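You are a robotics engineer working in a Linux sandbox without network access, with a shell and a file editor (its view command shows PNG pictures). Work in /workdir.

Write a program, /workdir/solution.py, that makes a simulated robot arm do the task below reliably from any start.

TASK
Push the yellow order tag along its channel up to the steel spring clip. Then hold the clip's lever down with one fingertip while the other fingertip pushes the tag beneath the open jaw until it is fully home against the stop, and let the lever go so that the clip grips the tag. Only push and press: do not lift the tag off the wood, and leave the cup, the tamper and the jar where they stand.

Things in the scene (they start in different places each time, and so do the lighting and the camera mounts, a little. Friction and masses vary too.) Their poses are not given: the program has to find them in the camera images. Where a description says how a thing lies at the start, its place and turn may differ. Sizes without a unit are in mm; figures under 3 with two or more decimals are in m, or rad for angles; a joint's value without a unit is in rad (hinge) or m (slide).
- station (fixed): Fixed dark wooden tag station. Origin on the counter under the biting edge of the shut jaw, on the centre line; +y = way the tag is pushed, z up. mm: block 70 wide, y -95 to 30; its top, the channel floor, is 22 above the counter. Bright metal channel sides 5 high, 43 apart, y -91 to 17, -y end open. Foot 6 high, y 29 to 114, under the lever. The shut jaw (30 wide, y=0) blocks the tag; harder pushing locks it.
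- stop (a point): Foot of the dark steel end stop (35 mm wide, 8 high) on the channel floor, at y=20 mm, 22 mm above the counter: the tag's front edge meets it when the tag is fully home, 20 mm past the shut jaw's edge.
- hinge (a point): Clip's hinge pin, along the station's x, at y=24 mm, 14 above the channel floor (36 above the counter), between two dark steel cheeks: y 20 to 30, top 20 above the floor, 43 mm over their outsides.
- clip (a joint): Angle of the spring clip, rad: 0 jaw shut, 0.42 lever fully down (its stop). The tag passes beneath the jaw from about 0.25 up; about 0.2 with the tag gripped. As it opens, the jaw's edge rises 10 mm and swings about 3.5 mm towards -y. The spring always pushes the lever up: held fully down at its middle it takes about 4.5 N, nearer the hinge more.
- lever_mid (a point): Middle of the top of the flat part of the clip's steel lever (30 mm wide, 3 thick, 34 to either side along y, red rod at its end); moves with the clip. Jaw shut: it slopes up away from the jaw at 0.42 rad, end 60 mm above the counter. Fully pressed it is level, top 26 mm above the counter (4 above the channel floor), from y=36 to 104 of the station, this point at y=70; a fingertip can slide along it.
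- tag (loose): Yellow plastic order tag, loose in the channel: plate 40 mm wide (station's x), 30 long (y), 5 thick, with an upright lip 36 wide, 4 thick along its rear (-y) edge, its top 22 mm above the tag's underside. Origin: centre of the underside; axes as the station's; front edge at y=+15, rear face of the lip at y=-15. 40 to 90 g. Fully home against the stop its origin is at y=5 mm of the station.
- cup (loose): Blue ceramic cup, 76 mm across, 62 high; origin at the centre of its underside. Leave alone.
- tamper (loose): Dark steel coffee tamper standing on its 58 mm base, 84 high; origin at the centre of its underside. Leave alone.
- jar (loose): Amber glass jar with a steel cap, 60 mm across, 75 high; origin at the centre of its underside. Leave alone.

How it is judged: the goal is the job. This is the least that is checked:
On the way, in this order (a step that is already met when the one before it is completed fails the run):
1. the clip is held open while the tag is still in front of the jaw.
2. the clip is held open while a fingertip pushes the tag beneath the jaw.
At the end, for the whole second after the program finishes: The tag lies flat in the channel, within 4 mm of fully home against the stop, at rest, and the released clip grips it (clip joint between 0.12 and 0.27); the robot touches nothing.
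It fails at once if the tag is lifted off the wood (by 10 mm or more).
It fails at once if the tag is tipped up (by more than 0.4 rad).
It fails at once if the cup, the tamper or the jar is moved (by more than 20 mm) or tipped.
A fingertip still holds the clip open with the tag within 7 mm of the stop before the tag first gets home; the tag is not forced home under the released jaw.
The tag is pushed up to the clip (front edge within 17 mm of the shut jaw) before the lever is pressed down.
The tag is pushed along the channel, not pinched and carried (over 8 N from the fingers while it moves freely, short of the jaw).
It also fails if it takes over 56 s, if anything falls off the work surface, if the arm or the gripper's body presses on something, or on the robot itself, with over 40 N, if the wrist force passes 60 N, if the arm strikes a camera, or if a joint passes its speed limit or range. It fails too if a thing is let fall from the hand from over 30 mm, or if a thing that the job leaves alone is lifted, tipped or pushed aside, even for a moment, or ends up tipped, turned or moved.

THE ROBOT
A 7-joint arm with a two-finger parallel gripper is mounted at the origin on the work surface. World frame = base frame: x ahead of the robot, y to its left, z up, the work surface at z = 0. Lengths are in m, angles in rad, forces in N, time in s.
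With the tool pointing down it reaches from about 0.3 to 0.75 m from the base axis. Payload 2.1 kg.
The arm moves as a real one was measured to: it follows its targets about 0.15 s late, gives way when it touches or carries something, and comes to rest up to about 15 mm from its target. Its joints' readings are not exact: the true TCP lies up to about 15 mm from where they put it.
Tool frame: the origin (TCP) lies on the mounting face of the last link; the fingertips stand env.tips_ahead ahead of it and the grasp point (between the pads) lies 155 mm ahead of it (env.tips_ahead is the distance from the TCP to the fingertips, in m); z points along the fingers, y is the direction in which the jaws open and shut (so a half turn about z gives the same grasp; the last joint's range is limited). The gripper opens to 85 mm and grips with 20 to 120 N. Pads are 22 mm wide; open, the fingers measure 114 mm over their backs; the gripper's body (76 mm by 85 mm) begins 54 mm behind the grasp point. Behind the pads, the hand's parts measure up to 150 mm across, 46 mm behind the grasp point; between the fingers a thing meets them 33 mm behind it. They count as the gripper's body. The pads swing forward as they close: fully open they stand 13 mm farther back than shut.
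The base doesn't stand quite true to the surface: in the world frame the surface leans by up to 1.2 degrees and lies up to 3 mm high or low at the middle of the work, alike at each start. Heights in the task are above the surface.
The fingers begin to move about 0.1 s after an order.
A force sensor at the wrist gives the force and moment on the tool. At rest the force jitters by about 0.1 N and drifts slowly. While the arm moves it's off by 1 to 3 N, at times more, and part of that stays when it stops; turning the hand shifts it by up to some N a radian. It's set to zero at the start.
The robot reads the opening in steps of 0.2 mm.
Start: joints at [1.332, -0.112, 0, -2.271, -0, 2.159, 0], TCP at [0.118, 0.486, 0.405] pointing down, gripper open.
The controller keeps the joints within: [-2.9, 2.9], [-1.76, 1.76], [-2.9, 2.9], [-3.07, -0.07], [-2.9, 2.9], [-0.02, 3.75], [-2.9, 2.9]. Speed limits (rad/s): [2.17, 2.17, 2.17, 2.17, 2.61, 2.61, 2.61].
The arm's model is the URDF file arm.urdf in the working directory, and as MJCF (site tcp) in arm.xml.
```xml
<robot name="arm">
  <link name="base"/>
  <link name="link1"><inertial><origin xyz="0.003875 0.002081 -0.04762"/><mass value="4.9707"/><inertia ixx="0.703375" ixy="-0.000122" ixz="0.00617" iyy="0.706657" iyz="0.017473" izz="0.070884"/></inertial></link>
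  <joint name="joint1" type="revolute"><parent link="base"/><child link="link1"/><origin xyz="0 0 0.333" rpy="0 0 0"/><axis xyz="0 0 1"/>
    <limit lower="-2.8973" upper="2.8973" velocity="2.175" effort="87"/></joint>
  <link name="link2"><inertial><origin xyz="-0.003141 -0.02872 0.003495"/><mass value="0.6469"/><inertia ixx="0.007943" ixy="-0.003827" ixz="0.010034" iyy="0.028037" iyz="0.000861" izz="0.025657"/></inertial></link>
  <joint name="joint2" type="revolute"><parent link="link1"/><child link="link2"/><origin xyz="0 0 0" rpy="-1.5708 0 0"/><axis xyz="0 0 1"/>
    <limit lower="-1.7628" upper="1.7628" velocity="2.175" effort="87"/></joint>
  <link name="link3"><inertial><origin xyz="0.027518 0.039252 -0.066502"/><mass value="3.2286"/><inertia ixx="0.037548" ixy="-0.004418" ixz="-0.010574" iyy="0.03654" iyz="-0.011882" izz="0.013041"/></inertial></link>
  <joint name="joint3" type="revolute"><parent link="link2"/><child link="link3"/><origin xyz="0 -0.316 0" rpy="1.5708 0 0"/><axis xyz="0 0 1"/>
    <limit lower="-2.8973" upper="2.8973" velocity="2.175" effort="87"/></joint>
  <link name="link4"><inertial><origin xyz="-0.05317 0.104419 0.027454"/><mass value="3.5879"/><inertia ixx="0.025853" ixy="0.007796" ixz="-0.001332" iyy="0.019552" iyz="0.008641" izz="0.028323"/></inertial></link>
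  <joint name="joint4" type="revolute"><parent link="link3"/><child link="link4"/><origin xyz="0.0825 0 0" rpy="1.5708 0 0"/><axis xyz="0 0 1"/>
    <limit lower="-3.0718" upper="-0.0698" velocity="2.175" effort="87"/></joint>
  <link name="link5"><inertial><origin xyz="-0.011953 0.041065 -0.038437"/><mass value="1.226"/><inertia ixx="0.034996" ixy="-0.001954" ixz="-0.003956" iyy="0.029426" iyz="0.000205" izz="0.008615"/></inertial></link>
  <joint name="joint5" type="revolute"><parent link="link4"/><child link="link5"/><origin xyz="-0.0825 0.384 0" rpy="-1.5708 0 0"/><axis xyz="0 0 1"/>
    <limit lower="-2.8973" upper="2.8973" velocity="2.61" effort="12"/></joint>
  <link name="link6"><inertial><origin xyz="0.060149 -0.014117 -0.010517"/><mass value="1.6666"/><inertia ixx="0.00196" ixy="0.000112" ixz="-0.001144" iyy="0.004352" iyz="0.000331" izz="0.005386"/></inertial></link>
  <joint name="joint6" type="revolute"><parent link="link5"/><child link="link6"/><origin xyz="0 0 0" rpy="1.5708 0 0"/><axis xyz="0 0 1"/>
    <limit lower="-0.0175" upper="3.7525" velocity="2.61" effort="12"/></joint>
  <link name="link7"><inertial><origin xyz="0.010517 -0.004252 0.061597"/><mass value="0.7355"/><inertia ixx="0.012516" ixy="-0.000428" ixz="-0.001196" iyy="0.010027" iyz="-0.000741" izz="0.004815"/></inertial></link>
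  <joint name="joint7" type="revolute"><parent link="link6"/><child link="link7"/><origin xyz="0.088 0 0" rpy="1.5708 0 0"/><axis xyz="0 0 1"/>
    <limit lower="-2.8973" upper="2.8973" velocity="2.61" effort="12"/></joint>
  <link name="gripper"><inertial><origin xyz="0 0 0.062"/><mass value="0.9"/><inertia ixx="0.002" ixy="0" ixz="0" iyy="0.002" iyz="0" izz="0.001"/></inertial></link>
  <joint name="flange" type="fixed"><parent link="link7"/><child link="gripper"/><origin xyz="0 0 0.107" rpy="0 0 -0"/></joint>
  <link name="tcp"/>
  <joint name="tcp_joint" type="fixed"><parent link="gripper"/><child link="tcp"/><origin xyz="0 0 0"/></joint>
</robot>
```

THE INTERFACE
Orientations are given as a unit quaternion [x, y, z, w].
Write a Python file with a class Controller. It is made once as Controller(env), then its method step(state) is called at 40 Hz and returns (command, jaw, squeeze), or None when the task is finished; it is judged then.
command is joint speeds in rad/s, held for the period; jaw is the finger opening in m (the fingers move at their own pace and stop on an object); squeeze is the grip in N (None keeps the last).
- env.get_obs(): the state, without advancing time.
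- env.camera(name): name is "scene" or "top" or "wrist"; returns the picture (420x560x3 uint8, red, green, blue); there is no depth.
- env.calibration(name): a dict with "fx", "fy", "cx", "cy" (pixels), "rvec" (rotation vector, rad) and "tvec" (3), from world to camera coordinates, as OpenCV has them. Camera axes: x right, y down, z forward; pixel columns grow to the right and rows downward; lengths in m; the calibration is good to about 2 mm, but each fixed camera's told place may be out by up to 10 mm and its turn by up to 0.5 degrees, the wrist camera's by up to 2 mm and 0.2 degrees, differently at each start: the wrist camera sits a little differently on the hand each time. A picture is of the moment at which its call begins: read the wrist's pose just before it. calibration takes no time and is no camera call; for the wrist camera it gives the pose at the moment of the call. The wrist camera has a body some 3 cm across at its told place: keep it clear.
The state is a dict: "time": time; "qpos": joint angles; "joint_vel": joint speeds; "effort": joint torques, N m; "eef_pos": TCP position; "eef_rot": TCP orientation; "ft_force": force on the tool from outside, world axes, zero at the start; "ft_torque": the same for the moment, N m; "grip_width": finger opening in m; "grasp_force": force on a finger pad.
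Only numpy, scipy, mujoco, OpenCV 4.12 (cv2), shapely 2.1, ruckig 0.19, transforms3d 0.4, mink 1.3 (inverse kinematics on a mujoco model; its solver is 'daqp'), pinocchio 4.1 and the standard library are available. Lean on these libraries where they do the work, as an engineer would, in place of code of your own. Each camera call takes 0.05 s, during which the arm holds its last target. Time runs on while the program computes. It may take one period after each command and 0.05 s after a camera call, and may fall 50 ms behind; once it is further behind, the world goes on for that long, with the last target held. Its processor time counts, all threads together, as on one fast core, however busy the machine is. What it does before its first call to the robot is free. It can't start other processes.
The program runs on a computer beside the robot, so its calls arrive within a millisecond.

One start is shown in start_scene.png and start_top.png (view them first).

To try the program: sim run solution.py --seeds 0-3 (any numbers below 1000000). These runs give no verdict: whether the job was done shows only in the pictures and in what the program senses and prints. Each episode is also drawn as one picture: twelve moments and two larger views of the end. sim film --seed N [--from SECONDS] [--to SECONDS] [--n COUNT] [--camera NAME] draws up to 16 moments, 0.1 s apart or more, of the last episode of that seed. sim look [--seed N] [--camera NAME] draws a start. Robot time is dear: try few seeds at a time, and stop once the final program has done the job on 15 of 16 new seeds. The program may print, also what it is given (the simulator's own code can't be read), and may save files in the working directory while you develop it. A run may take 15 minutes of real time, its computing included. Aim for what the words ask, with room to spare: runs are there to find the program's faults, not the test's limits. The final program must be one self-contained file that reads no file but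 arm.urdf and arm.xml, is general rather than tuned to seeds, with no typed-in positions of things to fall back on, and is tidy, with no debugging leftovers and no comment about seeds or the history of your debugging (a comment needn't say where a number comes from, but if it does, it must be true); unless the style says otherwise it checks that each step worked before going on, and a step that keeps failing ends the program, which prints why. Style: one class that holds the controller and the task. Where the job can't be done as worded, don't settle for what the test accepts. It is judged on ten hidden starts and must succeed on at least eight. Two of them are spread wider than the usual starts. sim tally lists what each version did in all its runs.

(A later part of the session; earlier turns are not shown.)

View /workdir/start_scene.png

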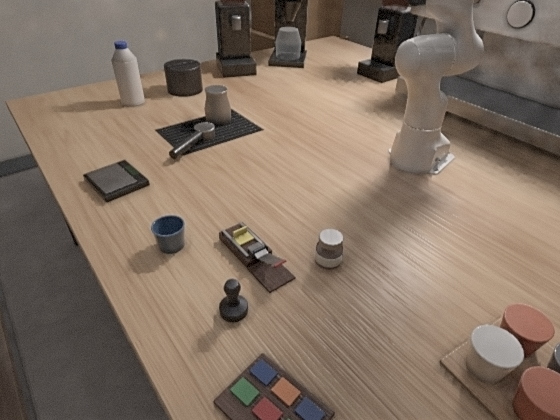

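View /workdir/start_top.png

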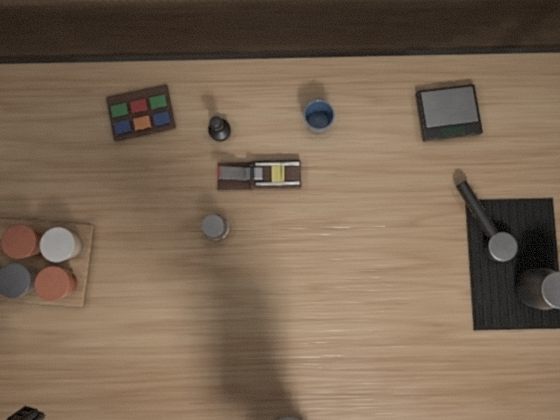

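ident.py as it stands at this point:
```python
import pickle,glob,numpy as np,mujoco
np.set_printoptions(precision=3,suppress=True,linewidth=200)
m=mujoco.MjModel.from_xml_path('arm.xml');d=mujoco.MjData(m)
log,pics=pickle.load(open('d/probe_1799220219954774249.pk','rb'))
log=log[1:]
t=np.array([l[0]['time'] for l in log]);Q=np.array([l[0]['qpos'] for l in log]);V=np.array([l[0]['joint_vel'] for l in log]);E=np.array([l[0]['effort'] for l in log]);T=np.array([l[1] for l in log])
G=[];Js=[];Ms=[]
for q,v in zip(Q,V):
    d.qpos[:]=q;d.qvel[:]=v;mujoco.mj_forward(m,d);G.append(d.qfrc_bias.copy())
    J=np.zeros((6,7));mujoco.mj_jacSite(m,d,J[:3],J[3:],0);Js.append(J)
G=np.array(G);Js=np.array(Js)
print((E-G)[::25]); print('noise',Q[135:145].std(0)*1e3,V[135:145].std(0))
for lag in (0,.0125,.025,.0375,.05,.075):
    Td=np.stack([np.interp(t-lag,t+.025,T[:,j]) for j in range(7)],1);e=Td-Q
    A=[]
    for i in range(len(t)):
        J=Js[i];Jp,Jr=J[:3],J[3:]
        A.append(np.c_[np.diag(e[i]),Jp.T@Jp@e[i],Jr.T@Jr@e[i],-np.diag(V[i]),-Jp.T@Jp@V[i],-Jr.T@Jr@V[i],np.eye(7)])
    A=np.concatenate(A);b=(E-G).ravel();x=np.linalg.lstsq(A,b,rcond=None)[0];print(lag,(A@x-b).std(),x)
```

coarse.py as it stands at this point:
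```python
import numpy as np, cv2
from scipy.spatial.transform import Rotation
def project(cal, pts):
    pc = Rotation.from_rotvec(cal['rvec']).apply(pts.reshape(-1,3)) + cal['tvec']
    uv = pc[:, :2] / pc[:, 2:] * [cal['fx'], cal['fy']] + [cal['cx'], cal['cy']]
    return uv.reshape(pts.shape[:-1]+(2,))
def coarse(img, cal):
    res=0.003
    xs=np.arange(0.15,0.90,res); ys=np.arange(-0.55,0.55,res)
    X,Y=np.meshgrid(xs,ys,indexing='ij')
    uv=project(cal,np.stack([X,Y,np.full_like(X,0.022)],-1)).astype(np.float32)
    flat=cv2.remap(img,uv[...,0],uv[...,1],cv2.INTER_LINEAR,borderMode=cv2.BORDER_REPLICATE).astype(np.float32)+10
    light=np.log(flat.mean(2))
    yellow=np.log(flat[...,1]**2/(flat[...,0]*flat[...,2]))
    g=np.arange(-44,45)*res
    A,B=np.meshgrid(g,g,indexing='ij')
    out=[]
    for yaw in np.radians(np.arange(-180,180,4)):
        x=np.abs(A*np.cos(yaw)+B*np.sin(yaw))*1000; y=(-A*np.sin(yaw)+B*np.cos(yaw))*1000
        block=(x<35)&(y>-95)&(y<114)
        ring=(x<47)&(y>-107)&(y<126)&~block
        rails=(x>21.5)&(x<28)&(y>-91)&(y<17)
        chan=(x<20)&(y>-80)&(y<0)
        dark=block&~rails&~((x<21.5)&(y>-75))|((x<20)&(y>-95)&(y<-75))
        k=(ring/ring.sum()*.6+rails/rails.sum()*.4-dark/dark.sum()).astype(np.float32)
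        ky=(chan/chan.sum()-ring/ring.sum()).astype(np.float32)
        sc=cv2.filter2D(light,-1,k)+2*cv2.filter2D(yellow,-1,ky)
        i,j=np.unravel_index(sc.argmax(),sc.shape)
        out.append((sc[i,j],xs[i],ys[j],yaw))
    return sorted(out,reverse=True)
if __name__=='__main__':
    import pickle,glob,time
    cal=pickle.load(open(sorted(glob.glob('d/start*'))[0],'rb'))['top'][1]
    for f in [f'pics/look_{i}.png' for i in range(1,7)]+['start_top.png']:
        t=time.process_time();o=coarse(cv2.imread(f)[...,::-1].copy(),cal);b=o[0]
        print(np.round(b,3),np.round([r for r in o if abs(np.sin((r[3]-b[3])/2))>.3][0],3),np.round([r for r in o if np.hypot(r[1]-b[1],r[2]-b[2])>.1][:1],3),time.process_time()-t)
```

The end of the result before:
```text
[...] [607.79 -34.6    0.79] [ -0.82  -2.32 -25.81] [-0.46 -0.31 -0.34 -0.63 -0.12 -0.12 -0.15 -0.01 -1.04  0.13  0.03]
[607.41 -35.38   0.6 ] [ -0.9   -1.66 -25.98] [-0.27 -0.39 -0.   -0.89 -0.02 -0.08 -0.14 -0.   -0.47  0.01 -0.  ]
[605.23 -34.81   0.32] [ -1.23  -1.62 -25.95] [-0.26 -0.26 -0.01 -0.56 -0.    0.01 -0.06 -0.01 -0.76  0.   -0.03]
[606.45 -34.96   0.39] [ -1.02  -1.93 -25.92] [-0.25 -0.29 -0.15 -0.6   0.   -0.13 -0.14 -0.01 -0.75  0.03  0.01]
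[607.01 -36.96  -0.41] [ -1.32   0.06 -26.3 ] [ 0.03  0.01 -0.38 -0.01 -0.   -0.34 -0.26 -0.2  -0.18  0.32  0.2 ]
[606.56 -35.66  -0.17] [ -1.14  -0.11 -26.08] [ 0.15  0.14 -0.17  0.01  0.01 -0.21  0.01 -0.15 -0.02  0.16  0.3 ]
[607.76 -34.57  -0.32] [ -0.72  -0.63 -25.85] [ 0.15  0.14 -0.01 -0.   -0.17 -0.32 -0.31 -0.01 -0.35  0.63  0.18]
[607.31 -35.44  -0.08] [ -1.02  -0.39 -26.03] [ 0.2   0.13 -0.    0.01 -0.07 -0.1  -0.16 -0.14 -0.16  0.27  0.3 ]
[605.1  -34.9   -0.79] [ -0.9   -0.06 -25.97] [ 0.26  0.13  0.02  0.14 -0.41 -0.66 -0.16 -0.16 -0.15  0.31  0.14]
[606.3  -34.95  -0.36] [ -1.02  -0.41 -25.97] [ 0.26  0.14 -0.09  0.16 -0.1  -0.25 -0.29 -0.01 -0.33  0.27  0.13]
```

```bash
cd /workdir; cat > armsim.py <<'E'
import pickle,numpy as np,mujoco,collections
from scipy.spatial.transform import Rotation as Ro
np.set_printoptions(precision=2,suppress=True,linewidth=200)
Kq=np.array([40,30,50,25,35,25,10.]);Dq=np.array([4,6,5,5,3,2,1.]);Kx=np.array([750]*3+[15]*3);Dx=np.array([37]*3+[2]*3)
FR=np.array([1.1,.9,1.1,.9,.25,.25,.45])
class Arm:
    def __init__(s,q):
        s.m=mujoco.MjModel.from_xml_path('arm.xml');s.m.opt.timestep=.00125;s.m.dof_frictionloss[:]=FR;s.m.opt.gravity[:]=0
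        s.m.opt.noslip_iterations=3;s.m.dof_solimp[:,:2]=.999
        s.d=mujoco.MjData(s.m);s.d.qpos[:]=q;s.qt=q.copy();s.buf=collections.deque([q.copy()]*48);mujoco.mj_forward(s.m,s.d)
    def step(s,v):
        for _ in range(20):
            s.qt=s.qt+v*.00125;s.buf.append(s.qt);qt=s.buf.popleft()
            J=np.zeros((6,7));mujoco.mj_jacSite(s.m,s.d,J[:3],J[3:],0);e=qt-s.d.qpos
            s.d.qfrc_applied[:]=Kq*e-Dq*s.d.qvel+J.T@(Kx*(J@e)-Dx*(J@s.d.qvel))+s.d.qfrc_bias+np.array([0,-.7,0,.6,0,.65,0]);mujoco.mj_step(s.m,s.d)
m=mujoco.MjModel.from_xml_path('arm.xml');d=mujoco.MjData(m)
def fk(q):
    d.qpos[:]=q;mujoco.mj_kinematics(m,d);mujoco.mj_comPos(m,d);R=d.site_xmat[0].reshape(3,3).copy();p=d.site_xpos[0]+R[:,2]*.165
    J=np.zeros((6,7));mujoco.mj_jac(m,d,J[:3],J[3:],p,m.site_bodyid[0]);return p,R,J
def ik(p,R,q,n=3):
    for _ in range(n):
        p0,R0,J=fk(q);J[:,2]=0;q=q+np.linalg.pinv(J)@np.r_[p-p0,Ro.from_matrix(R@R0.T).as_rotvec()]
    return q
if __name__=='__main__':
    log,_=pickle.load(open('d/probe_1799220219954774249.pk','rb'));a=Arm(log[0][0]['qpos']);er=[];prev=log[0][1]
    for (st,q,_),(st2,_,_) in zip(log[1:],log[2:]):
        a.step((q-prev)/.025);prev=q
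        for _ in range(int(round((st2['time']-st['time'])/.025))-1):a.step(np.zeros(7))
        er.append(a.d.qpos-st2['qpos'])
    print('replay rms mrad',np.sqrt(np.mean(np.square(er),0))*1e3)
    S=Ro.from_euler('z',-.5).as_matrix();R=S@np.diag([1,-1,-1.]);o=np.array([.58,0,0])
    W=[(0,0,100),(0,-70,60),(0,-70,30),(0,-45,30),(0,-52,30),(0,-52,70),(0,5,70),(0,5,50),(0,5,27),(0,30,27)]
    for ki,kr,kp,ff in [(2,2,0,0),(3.5,3.5,0,0),(5,5,0,0),(3.5,3.5,.3,0),(3,3,0,.7),(3,3,0,1),(4,4,.2,.8)]:
        p=o+S@np.array(W[0])*1e-3;q=ik(p,R,np.array([0,.3,0,-2,0,2.3,.4]),20);a=Arm(q);b=np.zeros(6);qt=q.copy();lag=p.copy();hist=collections.deque([p]*3);z=np.zeros(7);qr=q.copy();res=[];dev=[]
        for w0,w1 in zip(W,W[1:]):
            n=int(max(.6,np.linalg.norm(np.subtract(w1,w0))/30)/.025);mx=0
            for i in range(1,n+21):
                u=min(i/n,1);u=u*u*(3-2*u);p=o+S@(np.array(w0)*(1-u)+np.array(w1)*u)*1e-3
                hist.append(p);lag=lag+(hist.popleft()-lag)*.25
                pm,Rm,J=fk(a.d.qpos);e=np.r_[lag-pm,Ro.from_matrix(R@Rm.T).as_rotvec()];b+=e*.025*np.repeat([ki,kr],3);c=b+kp*e
                q=ik(p+c[:3],Ro.from_rotvec(c[3:]).as_matrix()@R,q);qn=ik(p,R,qr);z=np.clip(z+(qn-qr)/.001,-1,1);qr=qn
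                Jt=np.zeros((6,7));mujoco.mj_jacSite(m,d,Jt[:3],Jt[3:],0)
                t=q+ff*np.linalg.solve(np.diag(Kq)+Jt.T@(Kx[:,None]*Jt),FR*z)
                a.step((t-qt)/.025);qt=t;mx=max(mx,np.linalg.norm(e[:3]))
            res.append(np.linalg.norm(p-pm)*1e3);dev.append(mx*1e3)
        print(ki,kr,kp,ff,'end',np.array(res),'max',np.array(dev))
E
python armsim.py
```

```text
replay rms mrad [ 5.87  5.76  3.45  7.59  0.2  25.95  3.57]
2 2 0 0 end [0.25 0.82 0.92 2.77 1.28 0.53 1.75 2.23 0.84] max [4.33 2.09 5.9  4.11 3.86 6.7  3.19 3.99 4.35]
3.5 3.5 0 0 end [0.26 1.29 1.53 0.88 1.   0.6  3.31 2.15 2.67] max [3.93 2.44 5.37 3.23 2.4  4.04 3.97 4.87 5.06]
5 5 0 0 end [0.33 0.75 2.34 1.94 1.06 1.57 4.05 3.17 4.35] max [3.62 3.92 5.23 3.41 3.34 4.92 5.8  6.38 6.07]
3.5 3.5 0.3 0 end [0.24 0.55 1.07 1.   0.93 0.49 2.28 1.48 1.87] max [3.52 1.72 4.96 4.22 2.32 3.87 3.49 4.31 4.39]
3 3 0 0.7 end [0.27 1.4  1.45 1.43 0.44 0.5  2.86 1.7  2.03] max [2.98 2.04 2.86 1.93 2.64 3.38 3.97 4.94 5.17]
3 3 0 1 end [0.2  1.67 1.25 2.27 0.34 0.45 2.79 1.68 2.05] max [2.91 1.81 3.78 2.91 3.79 4.84 3.89 4.98 5.36]
4 4 0.2 0.8 end [0.25 0.8  1.68 2.58 1.32 0.32 3.1  2.31 2.53] max [2.54 1.85 2.56 3.16 4.26 2.91 3.91 4.97 5.06]
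```

```bash
cd /workdir; sed -i 's/for ki,kr,kp,ff in \[.*\]:/for ki,kr,kp,ff in [(2,2,.3,0),(2.5,2.5,.3,0),(2.5,2.5,.5,0),(2,2,.3,.6),(1.5,2,.3,.7),(2.5,1.5,.3,.6),(2,3,.3,.6)]:/; s/np.subtract(w1,w0))\/30)/np.subtract(w1,w0))\/20)/' armsim.py; python armsim.py; ls; sim tally
```

```text
replay rms mrad [ 5.87  5.76  3.45  7.59  0.2  25.95  3.57]
2 2 0.3 0 end [0.15 0.93 0.67 2.09 0.45 0.19 0.31 0.42 0.53] max [3.34 1.1  4.38 3.92 3.36 4.55 2.06 1.45 0.77]
2.5 2.5 0.3 0 end [0.14 0.62 0.43 1.81 0.49 0.2  0.34 0.61 0.47] max [3.21 1.08 4.27 3.84 2.22 4.1  2.01 1.37 0.77]
2.5 2.5 0.5 0 end [0.14 0.61 0.41 1.73 0.4  0.11 0.31 0.69 0.51] max [2.98 1.01 4.   3.49 2.11 3.68 1.9  1.3  0.74]
2 2 0.3 0.6 end [0.14 0.24 0.35 0.26 0.36 0.24 0.36 0.61 0.38] max [2.4  0.97 2.28 2.28 1.28 2.09 1.28 1.55 0.88]
1.5 2 0.3 0.7 end [0.14 0.29 0.36 0.4  0.34 0.23 0.47 0.54 0.37] max [2.37 0.91 1.91 1.94 1.3  2.   1.18 1.56 0.84]
2.5 1.5 0.3 0.6 end [0.14 0.39 0.26 0.36 0.46 0.23 0.44 0.59 0.36] max [2.27 0.91 2.25 2.14 1.21 2.22 1.32 1.31 0.87]
2 3 0.3 0.6 end [0.13 0.23 0.35 0.3  0.33 0.24 0.45 0.53 0.4 ] max [2.49 0.96 2.27 2.29 1.33 2.23 1.27 1.64 0.73]
arm.urdf
arm.xml
armsim.py
coarse.py
d
geo.py
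grab.py
ident.py
m.png
m2.png
pics
probe.py
start_scene.png
start_top.png
t.py
version 1, grab.py: 2 runs, on seeds 0-1; peak wrist force 0 N, highest fall 0 mm, largest shift of a thing to be left alone 0 mm
version 2, probe.py: 2 runs, on seeds 0-1; peak wrist force 1 N, highest fall 0 mm, largest shift of a thing to be left alone 0 mm
The program as it stands hasn't run.
```

```bash
cd /workdir; cat > solution.py <<'E'
"""Push the order tag up to the spring clip, hold the clip open and push the tag home.

The top camera finds the station roughly; the wrist camera then measures the station, the tag
and the clip's angle before and after every step. The shut fingers push the tag up to the jaw.
The open hand then comes down with one fingertip behind the tag and the other on the lever,
and slides along the channel with a set downward force until the tag meets the stop.

Lengths are in metres. Unless a name says otherwise, points are in the station's frame.
"""
from collections import deque

import cv2
import mujoco
import numpy as np
from scipy.ndimage import map_coordinates
from scipy.optimize import least_squares
from scipy.spatial.transform import Rotation

DT = 0.025
MM = 0.001
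TIME_LIMIT = 53.0

# Station, clip and tag.
FLOOR_Z = 22 * MM
PLATE_Z = 27 * MM
LIP_Z = 44 * MM
TAG_HALF = 15 * MM
TAG_HOME = 5 * MM
HINGE_Y, HINGE_Z = 24 * MM, 36 * MM
LEVER_DOWN = 0.42
LEVER_DOWN_Z = 26 * MM
SPRING_TORQUE = 4.5 * 46 * MM
ROD_END = np.array([-16.0, 80.5, -10.0]) * MM  # near end of the red rod, from the hinge, lever down

# Edges seen from the station's -x side, in mm: two ends and the direction of the brighter side.
EDGES = [
    ((-21.5, -88, 27), (-21.5, 14, 27), (-1, 0, 0)),
    ((-28.5, -88, 27), (-28.5, 14, 27), (1, 0, 0)),
    ((21.5, -88, 27), (21.5, 14, 27), (1, 0, 0)),
    ((28.5, -88, 27), (28.5, 14, 27), (-1, 0, 0)),
    ((-27, 17, 27), (-23, 17, 27), (0, -1, 0)),
    ((23, 17, 27), (27, 17, 27), (0, -1, 0)),
    ((-35, -90, 0), (-35, 110, 0), (-1, 0, 0)),
    ((35, -90, 22), (35, 10, 22), (1, 0, 0)),
    ((-18, -95, 22), (18, -95, 22), (0, -1, 0)),
    ((-32, 114, 6), (-15, 114, 6), (0, 1, 0)),
]
# The station from above, in mm: half width, y from, y to, rough colour. Later patches cover earlier.
PATCHES = [
    (50, -110, 129, (170, 135, 105)),
    (35, -95, 114, (65, 45, 38)),
    (28.5, -91, 17, (185, 185, 185)),
    (21.5, -91, 17, (65, 45, 38)),
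    (20, -65, -15, (125, 110, 60)),
    (15, 0, 100, (125, 125, 125)),
    (21.5, 20, 30, (55, 55, 55)),
    (16, 100, 106, (170, 55, 55)),
]

# Hand. Its "tip" is the point midway between the fully open fingertips.
OPEN = 85 * MM
PAD_SWING = 13 * MM
PAD_THICKNESS = 6.5 * MM
SHUT_REACH = 15 * MM  # the most the back of a shut finger stands ahead of the tip
LEAN = 0.03  # lifts the pushing fingertip clear of the floor while the other is on the lever

# Plan.
HOVER = np.array([0.0, -15 * MM, 100 * MM])
JAW_GAP = 5 * MM  # left for the jaw's edge to swing into
LIP_GAP = 4.5 * MM  # between the lip and a finger that passes it
FINE_SPEED = 0.02
FREE_SPEED = 0.06

# Servo, with a model of the arm's stiffness and joint friction for feed-forward.
GAIN_P, GAIN_I = 0.3, 2.0
JOINT_STIFFNESS = np.array([40.0, 30, 50, 25, 35, 25, 10])
TOOL_STIFFNESS = np.array([750.0, 750, 750, 15, 15, 15])
JOINT_FRICTION = 0.6 * np.array([1.1, 0.9, 1.1, 0.9, 0.25, 0.25, 0.45])
PRESS_STIFFNESS = 900.0
MAX_JOINT_SPEED = 1.5


class Controller:
    """The task is a generator that yields one vector of joint speeds for each control period."""

    def __init__(self, env):
        self.env = env
        self.model = mujoco.MjModel.from_xml_path("arm.xml")
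        self.data = mujoco.MjData(self.model)
        self.tip_ahead = env.tips_ahead - PAD_SWING
        self.edge_points, self.edge_sides = self.sample_edges()
        self.state = None
        self.jaw = OPEN
        self.origin, self.axes = np.zeros(3), np.eye(3)  # the station's frame in the world
        self.picture = self.lens = None  # the last wrist picture and its calibration
        self.force_zero = np.zeros(3)
        self.q_ref = self.q_sent = self.q_lagged = self.history = None
        self.bias = np.zeros(7)
        self.slip = np.zeros(7)
        self.holding_lever = False
        self.task = self.run()

    def step(self, state):
        self.state = state
        speeds = next(self.task, None)
        return None if speeds is None else (speeds, self.jaw, 20.0)

    # ---------------------------------------------------------------- task

    def run(self):
        q = self.state["qpos"]
        self.q_ref, self.q_sent, self.q_lagged = q.copy(), q.copy(), q.copy()
        self.history = deque([q.copy()] * 3)
        try:
            yield from self.attempt(self.find_station)
            yield from self.attempt(self.push_to_clip)
            yield from self.attempt(self.push_home)
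            print("Done: the tag is home and the clip grips it.")
        except RuntimeError as error:
            print(f"Stopped: {error}")

    def attempt(self, stage, tries=3):
        """Run a stage; when one of its checks fails, get clear and run it again."""
        for left in reversed(range(tries)):
            try:
                return (yield from stage())
            except RuntimeError as error:
                print(f"{stage.__name__}: {error}")
                yield from self.withdraw()
                if not left or self.state["time"] > TIME_LIMIT - 12:
                    raise

    def find_station(self):
        self.match_station(self.env.camera("top"), self.env.calibration("top"),
                           centre=(0.55, 0.0), span=0.5, cell=4 * MM, yaws=np.arange(-180, 180, 6))
        yield from self.travel(HOVER + [0, 0, 30 * MM])
        self.take_picture()
        yaw = np.degrees(np.arctan2(self.axes[1, 0], self.axes[0, 0]))
        self.match_station(self.picture, self.lens, centre=self.origin[:2], span=0.18,
                           cell=2 * MM, yaws=yaw + np.arange(-9, 10, 1.5))
        self.fit_station(searches=(10, 8, 6, 4, 3))
        yield from self.move(HOVER, FREE_SPEED)

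    def push_to_clip(self):
        """Push the tag along the channel with the shut fingers until it is just short of the jaw."""
        yield from self.open_and_hover()
        tag = self.see_tag_by_lip()
        goal = -JAW_GAP - TAG_HALF
        if tag < goal - 1.5 * MM:
            self.jaw = 0.0
            y = tag - TAG_HALF - SHUT_REACH - 8 * MM
            z = FLOOR_Z + 9 * MM + PAD_SWING
            yield from self.move([0, y, LIP_Z + PAD_SWING + 12 * MM], FREE_SPEED)
            self.check(self.state["grip_width"] < 2 * MM, "the fingers did not shut")
            yield from self.look(tare=True)
            free = yield from self.move([0, y, z], 1.5 * FINE_SPEED, until=lambda: self.force()[2] > 5)
            self.check(free, "the fingers met something on the way down behind the tag")
            y = goal - TAG_HALF - SHUT_REACH
            for _ in range(5):
                free = yield from self.move([0, y, z], FINE_SPEED, until=lambda: self.force()[1] < -5)
                self.check(free, "the tag is stuck in the channel")
                yield from self.look()
                tag = self.see_tag_by_front()
                if tag > goal - 1.5 * MM:
                    break
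                y = self.tip()[1] + goal - tag
            self.check(tag > goal - 1.5 * MM, "the tag did not reach the clip")
            yield from self.withdraw()

    def push_home(self):
        """Hold the lever down, push the tag to the stop, let go and check the result."""
        yield from self.open_and_hover(over=-JAW_GAP - 2 * TAG_HALF - LIP_GAP + OPEN / 2, height=65 * MM)
        tag = self.see_tag_by_lip()
        self.check(tag > -TAG_HALF - 12 * MM, "the tag is not at the clip")
        yield from self.press_lever(tag)
        yield from self.slide_tag()
        yield from self.withdraw()
        yield from self.look()
        tag, clip = self.see_tag_by_lip(), self.see_clip()
        print(f"Released: tag {(TAG_HOME - tag) / MM:.1f} mm from the stop, clip at {clip:.2f} rad.")
        self.check(abs(tag - TAG_HOME) < 2.5 * MM, "the tag is not home")
        self.check(0.12 < clip < 0.28, "the clip does not grip the tag")

    def press_lever(self, tag):
        y = tag - TAG_HALF - LIP_GAP + OPEN / 2
        yield from self.move([0, y, LIP_Z + 6 * MM], FINE_SPEED)
        yield from self.look(tare=True)
        y = self.see_tag_by_lip() - TAG_HALF - LIP_GAP + OPEN / 2
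        yield from self.move([0, y, LIP_Z + 2 * MM], FINE_SPEED)
        self.holding_lever = True
        heights = deque(maxlen=16)
        for _ in range(int(6 / DT)):
            heights.append(self.tip()[2])
            pressing = self.force()[2] > self.lever_force() - 2
            if pressing and len(heights) == heights.maxlen and np.ptp(heights) < 0.3 * MM:
                break
            yield self.servo()
        yield from self.look()
        self.check(self.see_clip() > 0.35, "the lever did not go down")

    def slide_tag(self):
        tag = self.see_tag_by_lip()
        for _ in range(3):
            y_home = max(TAG_HOME - TAG_HALF + OPEN / 2, self.tip()[1] + TAG_HOME - tag)
            z = self.tip()[2]
            yield from self.move([0, y_home + 2 * MM, z], 0.6 * FINE_SPEED,
                                 until=lambda: self.force()[1] < -self.force()[2] - 6)
            yield from self.look()
            tag = self.see_tag_by_lip()
            self.check(self.see_clip() > 0.3, "the lever came up during the push")
            if tag > TAG_HOME - 1.2 * MM:
                return
        raise RuntimeError("the tag did not reach the stop")

    def open_and_hover(self, over=HOVER[1], height=HOVER[2]):
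        self.jaw = OPEN
        yield from self.move([0, over, height], FREE_SPEED)
        self.check(self.state["grip_width"] > OPEN - 3 * MM, "the fingers did not open")
        yield from self.look()

    def withdraw(self):
        """Back away from the tag's lip, so as not to drag it upwards, and then rise."""
        x, y, z = self.tip()
        if z < LIP_Z + PAD_SWING + 5 * MM:
            y -= LIP_GAP
            yield from self.move([x, y, z], FINE_SPEED, tolerance=1.5 * MM)
            self.let_go_of_lever()
            yield from self.move([x, y, LIP_Z + PAD_SWING + 15 * MM], 0.6 * FREE_SPEED, tolerance=3 * MM)

    def lever_force(self):
        """Downward force that keeps the lever on its stop from where the fingertip is."""
        arm = self.tip()[1] + OPEN / 2 + PAD_THICKNESS / 2 - HINGE_Y
        return SPRING_TORQUE / max(arm, 20 * MM) + 3.5

    @staticmethod
    def check(condition, problem):
        if not condition:
            raise RuntimeError(problem)

    # ---------------------------------------------------------------- motion

    def kinematics(self, q):
        """The tip's world position and orientation, and the Jacobians at the tip and at the TCP."""
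        self.data.qpos[:] = q
        mujoco.mj_kinematics(self.model, self.data)
        mujoco.mj_comPos(self.model, self.data)
        site = self.data.site("tcp")
        rot = site.xmat.reshape(3, 3).copy()
        pos = site.xpos + rot[:, 2] * self.tip_ahead
        at_tip, at_tcp = np.zeros((2, 6, 7))
        mujoco.mj_jac(self.model, self.data, at_tip[:3], at_tip[3:], pos, self.model.body("gripper").id)
        mujoco.mj_jacSite(self.model, self.data, at_tcp[:3], at_tcp[3:], site.id)
        return pos, rot, at_tip, at_tcp

    @staticmethod
    def joint_motion(jacobian, twist):
        """Joint motion that gives a twist; joint 3 is left still to settle the redundancy."""
        return np.insert(np.linalg.solve(np.delete(jacobian, 2, axis=1), twist), 2, 0.0)

    def solve_pose(self, point):
        """Joints that put the tip at a point, fingers down and opening along the channel."""
        goal = self.origin + self.axes @ point
        facing = self.axes @ Rotation.from_euler("x", np.pi - LEAN).as_matrix()
        q = self.q_ref.copy()
        for _ in range(40):
            pos, rot, jacobian, _ = self.kinematics(q)
            error = np.r_[goal - pos, Rotation.from_matrix(facing @ rot.T).as_rotvec()]
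            if np.linalg.norm(error) < 1e-5:
                break
            change = self.joint_motion(jacobian, error)
            q += change / max(1.0, np.abs(change).max() / 0.2)
        low, high = self.model.jnt_range.T
        reachable = np.linalg.norm(error) < 1e-4 and np.all((q > low + 0.05) & (q < high - 0.05))
        self.check(reachable, "the station is out of reach")
        return q

    def tip(self):
        return self.axes.T @ (self.kinematics(self.state["qpos"])[0] - self.origin)

    def force(self):
        return self.axes.T @ (self.state["ft_force"] - self.force_zero)

    def servo(self, q_ref=None, feedback=True):
        """Joint speeds for one period: reference, friction feed-forward and PI correction.

        While the lever is held, the correction along the station's z acts on force, not position.
        """
        if q_ref is not None:
            self.slip = np.clip(self.slip + (q_ref - self.q_ref) / 0.001, -1, 1)
            self.q_ref = q_ref
        self.history.append(self.q_ref)
        self.q_lagged += 0.25 * (self.history.popleft() - self.q_lagged)
        pos, rot, jacobian, at_tcp = self.kinematics(self.state["qpos"])
        pos_ref, rot_ref, _, _ = self.kinematics(self.q_lagged)
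        error = np.r_[pos_ref - pos, Rotation.from_matrix(rot_ref @ rot.T).as_rotvec()]
        if self.holding_lever:
            up = self.axes[:, 2]
            rise = np.clip((self.force()[2] - self.lever_force()) / PRESS_STIFFNESS, -7 * MM, 7 * MM)
            error[:3] += up * (rise - up @ error[:3])
        correction = self.joint_motion(jacobian, error) if feedback else np.zeros(7)
        self.bias = np.clip(self.bias + GAIN_I * DT * correction, -0.2, 0.2)
        stiffness = np.diag(JOINT_STIFFNESS) + at_tcp.T @ (TOOL_STIFFNESS[:, None] * at_tcp)
        friction = np.linalg.solve(stiffness, JOINT_FRICTION * self.slip)
        target = self.q_ref + self.bias + GAIN_P * correction + friction
        speeds = np.clip((target - self.q_sent) / DT, -MAX_JOINT_SPEED, MAX_JOINT_SPEED)
        self.q_sent += speeds * DT
        return speeds

    def stop_here(self, point):
        """Move the reference to a point where the tip already is, without a jump in the target."""
        change = self.solve_pose(point) - self.q_ref
        self.q_ref = self.q_ref + change
        self.q_lagged = self.q_ref.copy()
        self.history = deque([self.q_ref] * 3)
        self.bias -= change

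    def let_go_of_lever(self):
        if self.holding_lever:
            self.holding_lever = False
            self.stop_here(self.tip())

    def reference(self):
        return self.axes.T @ (self.kinematics(self.q_ref)[0] - self.origin)

    def glide(self, q_goal, duration):
        q_start, steps = self.q_ref, int(np.ceil(duration / DT))
        for u in np.arange(1, steps + 1) / steps:
            yield q_start + (q_goal - q_start) * u * u * (3 - 2 * u)

    def travel(self, point):
        """A long move through free air."""
        q_goal = self.solve_pose(point)
        for q in self.glide(q_goal, 0.8 + 1.2 * np.abs(q_goal - self.q_ref).max()):
            yield self.servo(q, feedback=False)
        for _ in range(int(0.5 / DT)):
            yield self.servo(feedback=False)

    def move(self, point, speed, until=lambda: False, tolerance=0.8 * MM):
        """Move the tip to a point and let it settle. Returns False if `until` stopped it early."""
        point, start = np.array(point, float), self.reference()
        tracked = slice(2 if self.holding_lever else 3)
        if self.holding_lever:
            point[2] = start[2]
        q_goal = self.solve_pose(point)
        path = list(self.glide(q_goal, 0.3 + np.linalg.norm(point - start) / speed))
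        settled = 0
        for i in range(len(path) + int(1.2 / DT)):
            if until():
                here = start.copy()
                here[tracked] = self.tip()[tracked]
                self.stop_here(here)
                return False
            arrived = i >= len(path) and np.linalg.norm((self.tip() - point)[tracked]) < tolerance
            settled = settled + 1 if arrived else 0
            if settled >= 4:
                break
            yield self.servo(path[i] if i < len(path) else None)
        return True

    # ---------------------------------------------------------------- vision

    def look(self, tare=False):
        """Pause, then measure the station afresh with the wrist camera."""
        forces = []
        for _ in range(6):
            yield self.servo()
            forces.append(self.state["ft_force"])
        if tare:
            self.force_zero = np.mean(forces, axis=0)
        self.take_picture()
        self.fit_station(searches=(8, 5, 3))

    def take_picture(self):
        self.state = self.env.get_obs()
        self.lens = self.env.calibration("wrist")
        self.picture = self.env.camera("wrist").astype(np.float32)

    @staticmethod
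    def project(lens, world):
        seen = world @ Rotation.from_rotvec(lens["rvec"]).as_matrix().T + lens["tvec"]
        return seen[..., :2] / seen[..., 2:] * [lens["fx"], lens["fy"]] + [lens["cx"], lens["cy"]]

    def pixels(self, points):
        return self.project(self.lens, points @ self.axes.T + self.origin)

    @staticmethod
    def sample(image, pixels):
        return map_coordinates(image, [pixels[..., 1], pixels[..., 0]], order=1, mode="nearest")

    @staticmethod
    def features(rgb):
        """Lightness, yellowness and redness, all little changed by the strength of the light."""
        r, g, b = np.moveaxis(np.log(np.asarray(rgb, np.float32) + 15), -1, 0)
        return np.stack([(r + g + b) / 3, 1.5 * (2 * g - r - b), 1.5 * (r - g)], axis=-1)

    def match_station(self, picture, lens, centre, span, cell, yaws):
        """Find the station roughly by matching its plan view to the picture laid flat."""
        along = np.arange(-span, span, cell)
        x, y = np.meshgrid(centre[0] + along, centre[1] + along, indexing="ij")
        pixels = self.project(lens, np.stack([x, y, np.full_like(x, FLOOR_Z)], axis=-1))
        flat = cv2.remap(cv2.GaussianBlur(self.features(picture), (0, 0), 1.0),
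                         pixels.astype(np.float32), None, cv2.INTER_LINEAR, borderMode=cv2.BORDER_REPLICATE)
        half = int(140 * MM / cell)
        a, b = np.mgrid[-half:half + 1, -half:half + 1] * cell / MM
        best = -1.0
        for yaw in np.radians(yaws):
            across, ahead = a * np.cos(yaw) + b * np.sin(yaw), b * np.cos(yaw) - a * np.sin(yaw)
            plan, mask = np.zeros(a.shape + (3,), np.float32), np.zeros(a.shape, np.uint8)
            for half_width, rear, front, colour in PATCHES:
                inside = (np.abs(across) < half_width) & (ahead > rear) & (ahead < front)
                plan[inside], mask[inside] = self.features(colour), 1
            score = np.nan_to_num(cv2.matchTemplate(flat, plan, cv2.TM_CCOEFF_NORMED, mask=mask), posinf=0)
            if score.max() > best:
                best = score.max()
                i, j = np.add(np.unravel_index(score.argmax(), score.shape), half)
                found = np.array([x[i, j], y[i, j], 0.0]), Rotation.from_euler("z", yaw).as_matrix()
        self.check(best > 0.5, "the station is not in sight")
        self.origin, self.axes = found

    @staticmethod
    def sample_edges():
        points, sides = [], []
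        for start, end, side in EDGES:
            count = max(6, int(np.linalg.norm(np.subtract(end, start)) / 3))
            points.extend(np.linspace(start, end, count))
            sides.extend([side] * count)
        return np.array(points) * MM, np.array(sides) * MM

    def clear_view(self):
        """The part of the wrist picture that lies clear of the fingers and of the border."""
        clear = np.zeros(self.picture.shape[:2], np.float32)
        clear[8:-35, 8:-8] = 1
        half = self.state["grip_width"] / 2
        end = self.tip_ahead + PAD_SWING * (1 - 2 * half / OPEN)
        finger = [(x * 14 * MM, y, end) for x in (-1, 1) for y in (half - 3 * MM, half + 15 * MM)]
        finger += [(x * 22 * MM, y, end - 45 * MM) for x in (-1, 1) for y in (half - 8 * MM, half + 45 * MM)]
        hand = Rotation.from_quat(self.state["eef_rot"])
        for side in (-1, 1):
            outline = self.project(self.lens, hand.apply(np.array(finger) * [1, side, 1]) + self.state["eef_pos"])
            cv2.fillConvexPoly(clear, cv2.convexHull(outline.astype(np.int32)), 0)
        return clear

    def fit_station(self, searches):
        """Refine the station's pose on its edges; `searches` is each round's reach in pixels."""
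        grey = cv2.GaussianBlur(self.picture.mean(axis=2), (0, 0), 0.8)
        clear = self.clear_view()
        prior = np.array([200.0] * 3 + [150.0] * 3)

        def pixels(change, points):
            return self.pixels(Rotation.from_rotvec(change[3:]).apply(points) + change[:3])

        change = np.zeros(6)
        for reach in searches:
            at = pixels(change, self.edge_points)
            normal = pixels(change, self.edge_points + self.edge_sides) - at
            normal /= np.linalg.norm(normal, axis=1, keepdims=True)
            offsets = np.arange(-reach, reach + 0.1, 0.2)
            scan = at[:, None] + offsets[:, None] * normal[:, None]
            rise = self.sample(grey, scan + normal[:, None]) - self.sample(grey, scan - normal[:, None])
            peak = rise.argmax(axis=1)
            visible = self.sample(clear, at) > 0.99
            good = visible & (rise.max(axis=1) > 12) & (peak > 0) & (peak < len(offsets) - 1)
            points, normal = self.edge_points[good], normal[good]
            seen = at[good] + offsets[peak[good], None] * normal
            self.check(len(points) > 40, "the station's edges are not in sight")

            def misfit(c):
                return np.r_[np.sum((pixels(c, points) - seen) * normal, axis=1), prior * c]

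            change = least_squares(misfit, change, loss="soft_l1", f_scale=reach / 8, x_scale=0.01,
                                   ftol=1e-4).x
        agreeing = np.sum(np.abs(misfit(change)[:-6]) < 1.2)
        self.check(agreeing > 0.6 * visible.sum(), "the station's edges do not fit its shape")
        self.origin = self.origin + self.axes @ change[:3]
        self.axes = self.axes @ Rotation.from_rotvec(change[3:]).as_matrix()

    def see_yellow_edge(self, ys, z):
        """The y at which yellow begins, scanning along `ys` at height z across the channel."""
        x, y = np.meshgrid(np.linspace(-14, 14, 15) * MM, ys, indexing="ij")
        pixels = self.pixels(np.stack([x, y, np.full_like(x, z)], axis=-1))
        smooth = cv2.GaussianBlur(self.picture, (0, 0), 0.8)
        yellow = self.sample(smooth @ np.float32([-1, 2, -1]), pixels)
        tint = yellow / (self.sample(smooth.sum(axis=2), pixels) + 60)
        solid = cv2.erode((tint > 0.08).astype(np.uint8), np.ones((1, 15), np.uint8), anchor=(0, 0))
        found = []
        for line, rise in zip(solid, np.gradient(yellow, axis=1)):
            first = line.argmax()
            if first >= 8:
                found.append(ys[first - 8 + rise[first - 8:first + 12].argmax()])
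        self.check(len(found) >= 8, "the tag is not in sight")
        return np.median(found)

    def see_tag_by_lip(self):
        return self.see_yellow_edge(np.arange(-100, 10, 0.15) * MM, LIP_Z) + TAG_HALF

    def see_tag_by_front(self):
        return self.see_yellow_edge(np.arange(5, -80, -0.15) * MM, PLATE_Z) - TAG_HALF

    def see_clip(self):
        """The clip's angle, from where the near end of the lever's red rod appears."""
        angles = np.linspace(-0.08, LEVER_DOWN + 0.08, 59)
        ends = Rotation.from_euler("x", LEVER_DOWN - angles[:, None]).apply(ROD_END) + [0, HINGE_Y, HINGE_Z]
        r, g, b = np.moveaxis(self.picture, -1, 0)
        red = np.clip((r - 1.5 * np.maximum(g, b)) / (r + 20) * 5, 0, 1)
        grid = np.mgrid[-3.75:4:0.5, -5.75:6:0.5, 0:1].reshape(3, -1).T * MM
        on_rod = (grid[:, 0] > 0) & (np.abs(grid[:, 1]) < 3 * MM)
        redness = self.sample(red, self.pixels(ends[:, None] + grid))
        score = redness[:, on_rod].mean(axis=1) - 2 * redness[:, ~on_rod].mean(axis=1)
        self.check(score.max() > 0.25, "the lever's red rod is not in sight")
        return angles[score.argmax()]
E
cat > vis.py <<'E'
import pickle,glob,time,sys,numpy as np,cv2
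from solution import *
np.set_printoptions(precision=2,suppress=True,linewidth=200)
class E: tips_ahead=.1734
def overlay(c,k=2):
    v=cv2.resize(c.picture[...,::-1].astype(np.uint8),None,fx=k,fy=k,interpolation=cv2.INTER_CUBIC)
    def dots(P,col):
        for a in c.pixels(np.array(P)): cv2.circle(v,tuple(int(round(b)) for b in (a+.5)*k-.5),1,col,-1)
    dots(c.edge_points,(0,255,0))
    cs,_=cv2.findContours(c.clear_view().astype(np.uint8),cv2.RETR_LIST,cv2.CHAIN_APPROX_SIMPLE);cv2.drawContours(v,[a*k for a in cs],-1,(255,255,0),1)
    r=[]
    for f in(c.see_tag_by_lip,c.see_tag_by_front,c.see_clip):
        try:r.append(f())
        except RuntimeError:r.append(np.nan)
    xs=np.linspace(-.018,.018,10)
    if r[0]==r[0]:dots([(x,r[0]-.015,LIP_Z) for x in xs],(0,0,255))
    if r[1]==r[1]:dots([(x,r[1]+.015,PLATE_Z) for x in xs],(255,0,0))
    if r[2]==r[2]:dots([Rotation.from_euler('x',.42-r[2]).apply(ROD_END)+[d,HINGE_Y,HINGE_Z] for d in np.linspace(0,.032,9)],(255,255,255))
    return v,np.array(r)*[1e3,1e3,1]
if __name__=='__main__':
    c=Controller(E)
    chk=c.check
    cal=pickle.load(open(sorted(glob.glob('d/start*'))[1],'rb'))['top'][1]
    for f in [f'pics/look_{i}.png' for i in range(1,7)]+['start_top.png']:
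        t=time.process_time();c.match_station(cv2.imread(f)[...,::-1],cal,(.55,0),.5,.004,np.arange(-180,180,6))
        print(c.origin,np.degrees(np.arctan2(c.axes[1,0],c.axes[0,0])),time.process_time()-t)
    log,pics=pickle.load(open('d/probe_1799220219954774249.pk','rb'));out=[]
    for i,(c.state,c.lens,im) in enumerate(pics):
        c.picture=im.astype(np.float32);t=time.process_time()
        if i==0:
            c.match_station(c.picture,c.lens,(.62,-.01),.18,.002,-28+np.arange(-9,10,1.5));print(c.origin*1e3);c.fit_station((10,8,6,4,3))
        else:c.fit_station((8,5,3))
        t=time.process_time()-t;v,r=overlay(c);out.append(v[250:])
        print(c.origin*1e3,Rotation.from_matrix(c.axes).as_euler('xyz',degrees=True),r,t)
    cv2.imwrite('m.png',np.vstack([np.hstack([out[0],out[2]]),np.hstack([out[3],out[5]])]))
E
python vis.py
```

View /workdir/m.png

```text
[ 0.61 -0.03  0.  ] -29.999999999999996 1.3788721590000002
[ 0.5  -0.01  0.  ] 24.0 1.329899706
[ 0.59 -0.1   0.  ] -24.0 1.3826801219999996
[0.49 0.   0.  ] 0.0 1.3866212619999994
[ 0.59 -0.03  0.  ] -24.0 1.3667290479999998
[0.49 0.09 0.  ] -12.0 1.381706748
[0.66 0.05 0.  ] 0.0 1.4036187719999997
[608. -38.   0.]
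[607.5  -37.1   -1.15] [ -0.6   -0.81 -25.98] [-33.7  -32.5   -0.02] 0.23769694699999988
[606.62 -35.6   -0.23] [ -1.16  -0.2  -26.07] [-33.7  -32.8   -0.02] 0.017334563000000358
[607.5  -34.55  -0.07] [ -0.86  -0.34 -25.92] [-33.55 -32.5    0.01] 0.01699074300000092
[607.34 -35.47  -0.22] [ -0.88  -0.41 -25.95] [-33.7  -32.5    0.01] 0.015384221999999781
[605.3  -34.79   0.05] [ -1.26  -0.89 -25.9 ] [-33.47 -32.8     nan] 0.01787618400000035
[606.38 -34.9    0.5 ] [ -1.2   -0.94 -25.91] [-33.55 -32.8   -0.  ] 0.016899403000000035
```

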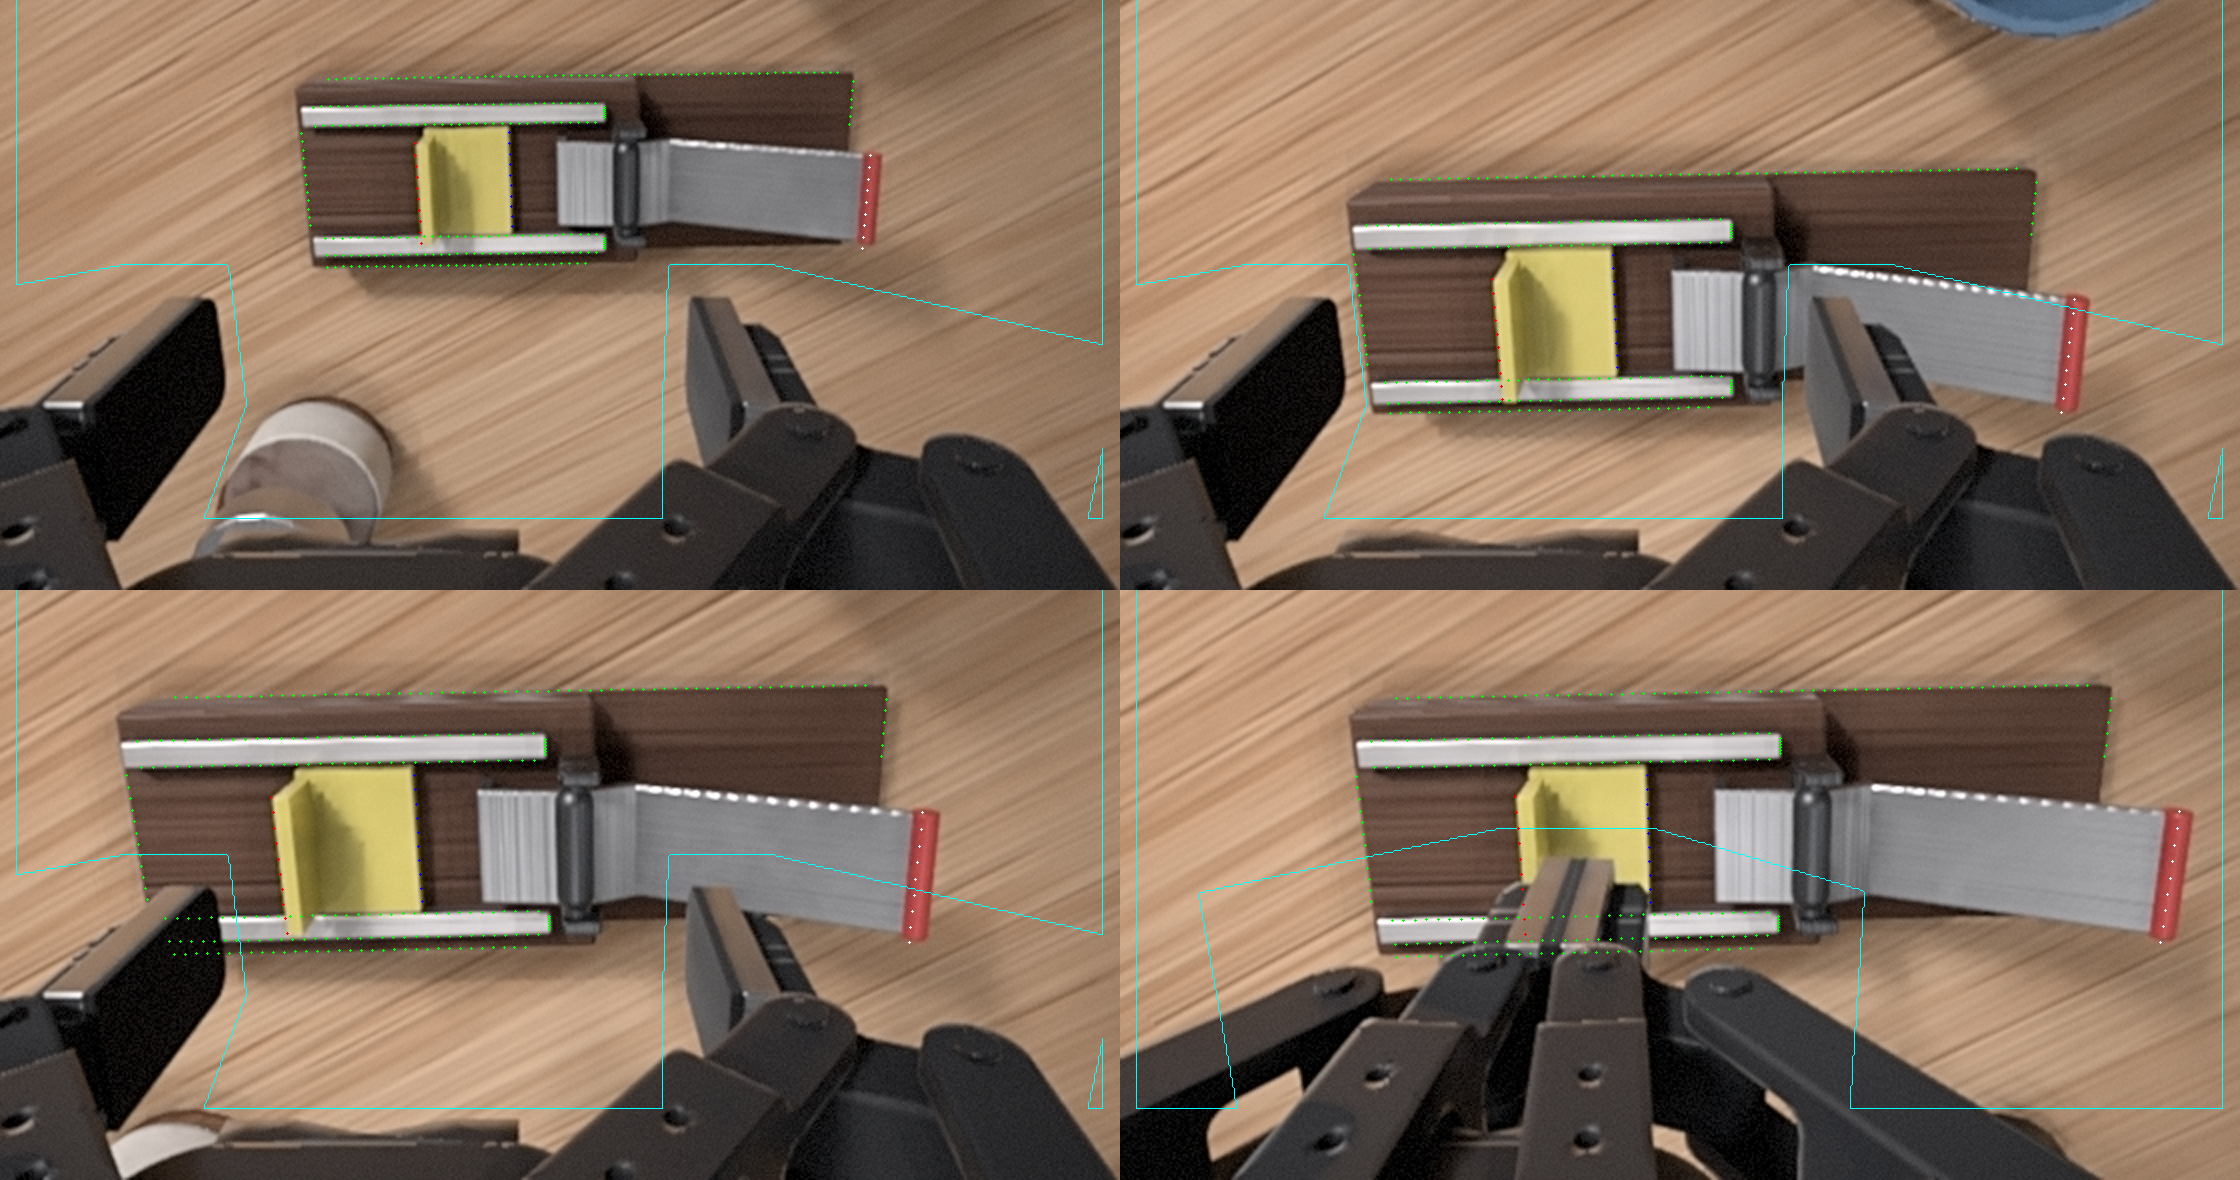

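```bash
cd /workdir; sed -i 's/half + 45 \* MM)\]/half + 28 * MM)]/' solution.py
cat > dbg_tail.py <<'E'


import pickle, time
Base = Controller
class Controller(Base):
    def __init__(s, env):
        Base.__init__(s, env); s.log=[]; s.pics=[]; s.id=time.time_ns()%10**12
    def step(s, st):
        r=Base.step(s,st)
        s.log.append((st,s.origin,s.axes,s.q_ref,s.q_sent.copy(),s.force_zero,s.holding_lever))
        if r is None:
            print('file',s.id,'t',st['time']); pickle.dump((s.log,s.pics),open(f'/workdir/d/run_{s.id}.pk','wb'))
        return r
    def fit_station(s,searches):
        try: Base.fit_station(s,searches)
        finally: s.pics.append((s.state,s.lens,s.picture.astype(np.uint8),s.origin,s.axes))
        print(f"{s.state['time']:.1f} look tip",(s.tip()*1e3).round(1),'F',s.force().round(1),'w',round(s.state['grip_width']*1e3,1),'org',(s.origin*1e3).round(1),Rotation.from_matrix(s.axes).as_euler('xyz',degrees=True).round(1))
    def see_tag_by_lip(s):
        v=Base.see_tag_by_lip(s);print(f'      lip {v*1e3:.1f}');return v
    def see_tag_by_front(s):
        v=Base.see_tag_by_front(s);print(f'      front {v*1e3:.1f}');return v
    def see_clip(s):
        v=Base.see_clip(s);print(f'      clip {v:.2f}');return v
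E
cat > show.py <<'E'
import sys
from vis import *
log,pics=pickle.load(open(f'd/run_{sys.argv[1]}.pk','rb'));c=Controller(E);out=[]
for c.state,c.lens,im,c.origin,c.axes in pics:
    c.picture=im.astype(np.float32);v,r=overlay(c);v=v[250:];cv2.putText(v,f"{c.state['time']:.1f} {r}",(10,30),0,1,(255,255,255),2);out.append(v)
out=out[-6:];out+=[out[0]*0]*(len(out)%2)
cv2.imwrite('m.png',np.vstack([np.hstack(out[i:i+2]) for i in range(0,len(out),2)]))
if len(sys.argv)>2:
  for c.state,c.origin,c.axes,c.q_ref,qs,c.force_zero,h in log[::int(sys.argv[4])]:
    if float(sys.argv[2])<c.state['time']<float(sys.argv[3]):
        R=c.axes.T@c.kinematics(c.state['qpos'])[1]@np.diag([1,-1,-1])
        print(f"{c.state['time']:.2f}",(c.tip()*1e3).round(1),(c.reference()*1e3).round(1),'F',c.force().round(1),'rot',(Rotation.from_matrix(R).as_rotvec()*1e3).round(),round(c.state['grip_width']*1e3,1),round(c.state['grasp_force'],1),int(h))
E
cat solution.py dbg_tail.py > dbg.py; sim run dbg.py --seeds 0
```

```text
seed 0: ran (35.04 s, 1.39 s of it while the program computed)
  peaks (forces smoothed over 0.04 s; joint_speed as a share of its limit): {'wrist_N': 23.2, 'joint_speed': 0.39}
  printed:
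    4.3 look tip [ -8.7 -11.1 129.4] F [ 6.3 -4.8 -0.2] w 84.9 org [ 6.07e+02 -3.60e+01 -1.00e-01] [ -1.1  -0.2 -26.1]
    8.1 look tip [  1.4 -15.2  99.6] F [ 6.  -4.4 -0.1] w 84.9 org [ 6.065e+02 -3.550e+01 -1.000e-01] [ -1.1  -0.1 -26. ]
          lip -33.7
    10.9 look tip [  1.4 -73.2  71.8] F [0. 0. 0.] w 0.0 org [605.6 -33.3  -2.3] [ -0.8  -1.2 -25.6]
    16.0 look tip [  0.6 -50.2  41.2] F [ 0.1 -0.   0. ] w 0.0 org [ 6.054e+02 -3.360e+01 -4.000e-01] [ -1.8  -1.1 -25.8]
          front -20.1
    19.5 look tip [-3.   4.5 64.4] F [-0.2 -0.3 -0.1] w 84.9 org [ 6.074e+02 -3.480e+01 -1.000e-01] [ -1.   -0.5 -25.9]
          lip -20.8
    21.3 look tip [ 0.7  2.1 49.9] F [-0.2  0.2 -0.2] w 84.9 org [ 6.07e+02 -3.47e+01  1.00e-01] [ -0.9  -0.4 -25.8]
          lip -20.6
    25.6 look tip [-0.8  0.  29.5] F [-3.1 -4.7 11.5] w 84.9 org [ 6.069e+02 -3.390e+01 -2.000e-01] [ -0.7  -0.4 -25.7]
          clip 0.43
          lip -20.9
    30.0 look tip [ 1.4 32.9 29.7] F [  5.2 -13.2   8.6] w 84.9 org [ 6.079e+02 -3.390e+01 -1.000e-01] [ -0.2  -0.4 -25.7]
          lip 4.6
          clip 0.43
    33.7 look tip [-1.7 30.8 72.2] F [-0.2  0.2 -0.4] w 84.9 org [ 6.085e+02 -3.550e+01 -5.000e-01] [ -0.   -0.6 -25.6]
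          lip 4.4
          clip 0.18
    Released: tag 0.6 mm from the stop, clip at 0.18 rad.
    Done: the tag is home and the clip grips it.
    file 873608918878 t 33.6917
seed 0 drawn, picture: /workdir/pics/film_5_0.png
1 run
```

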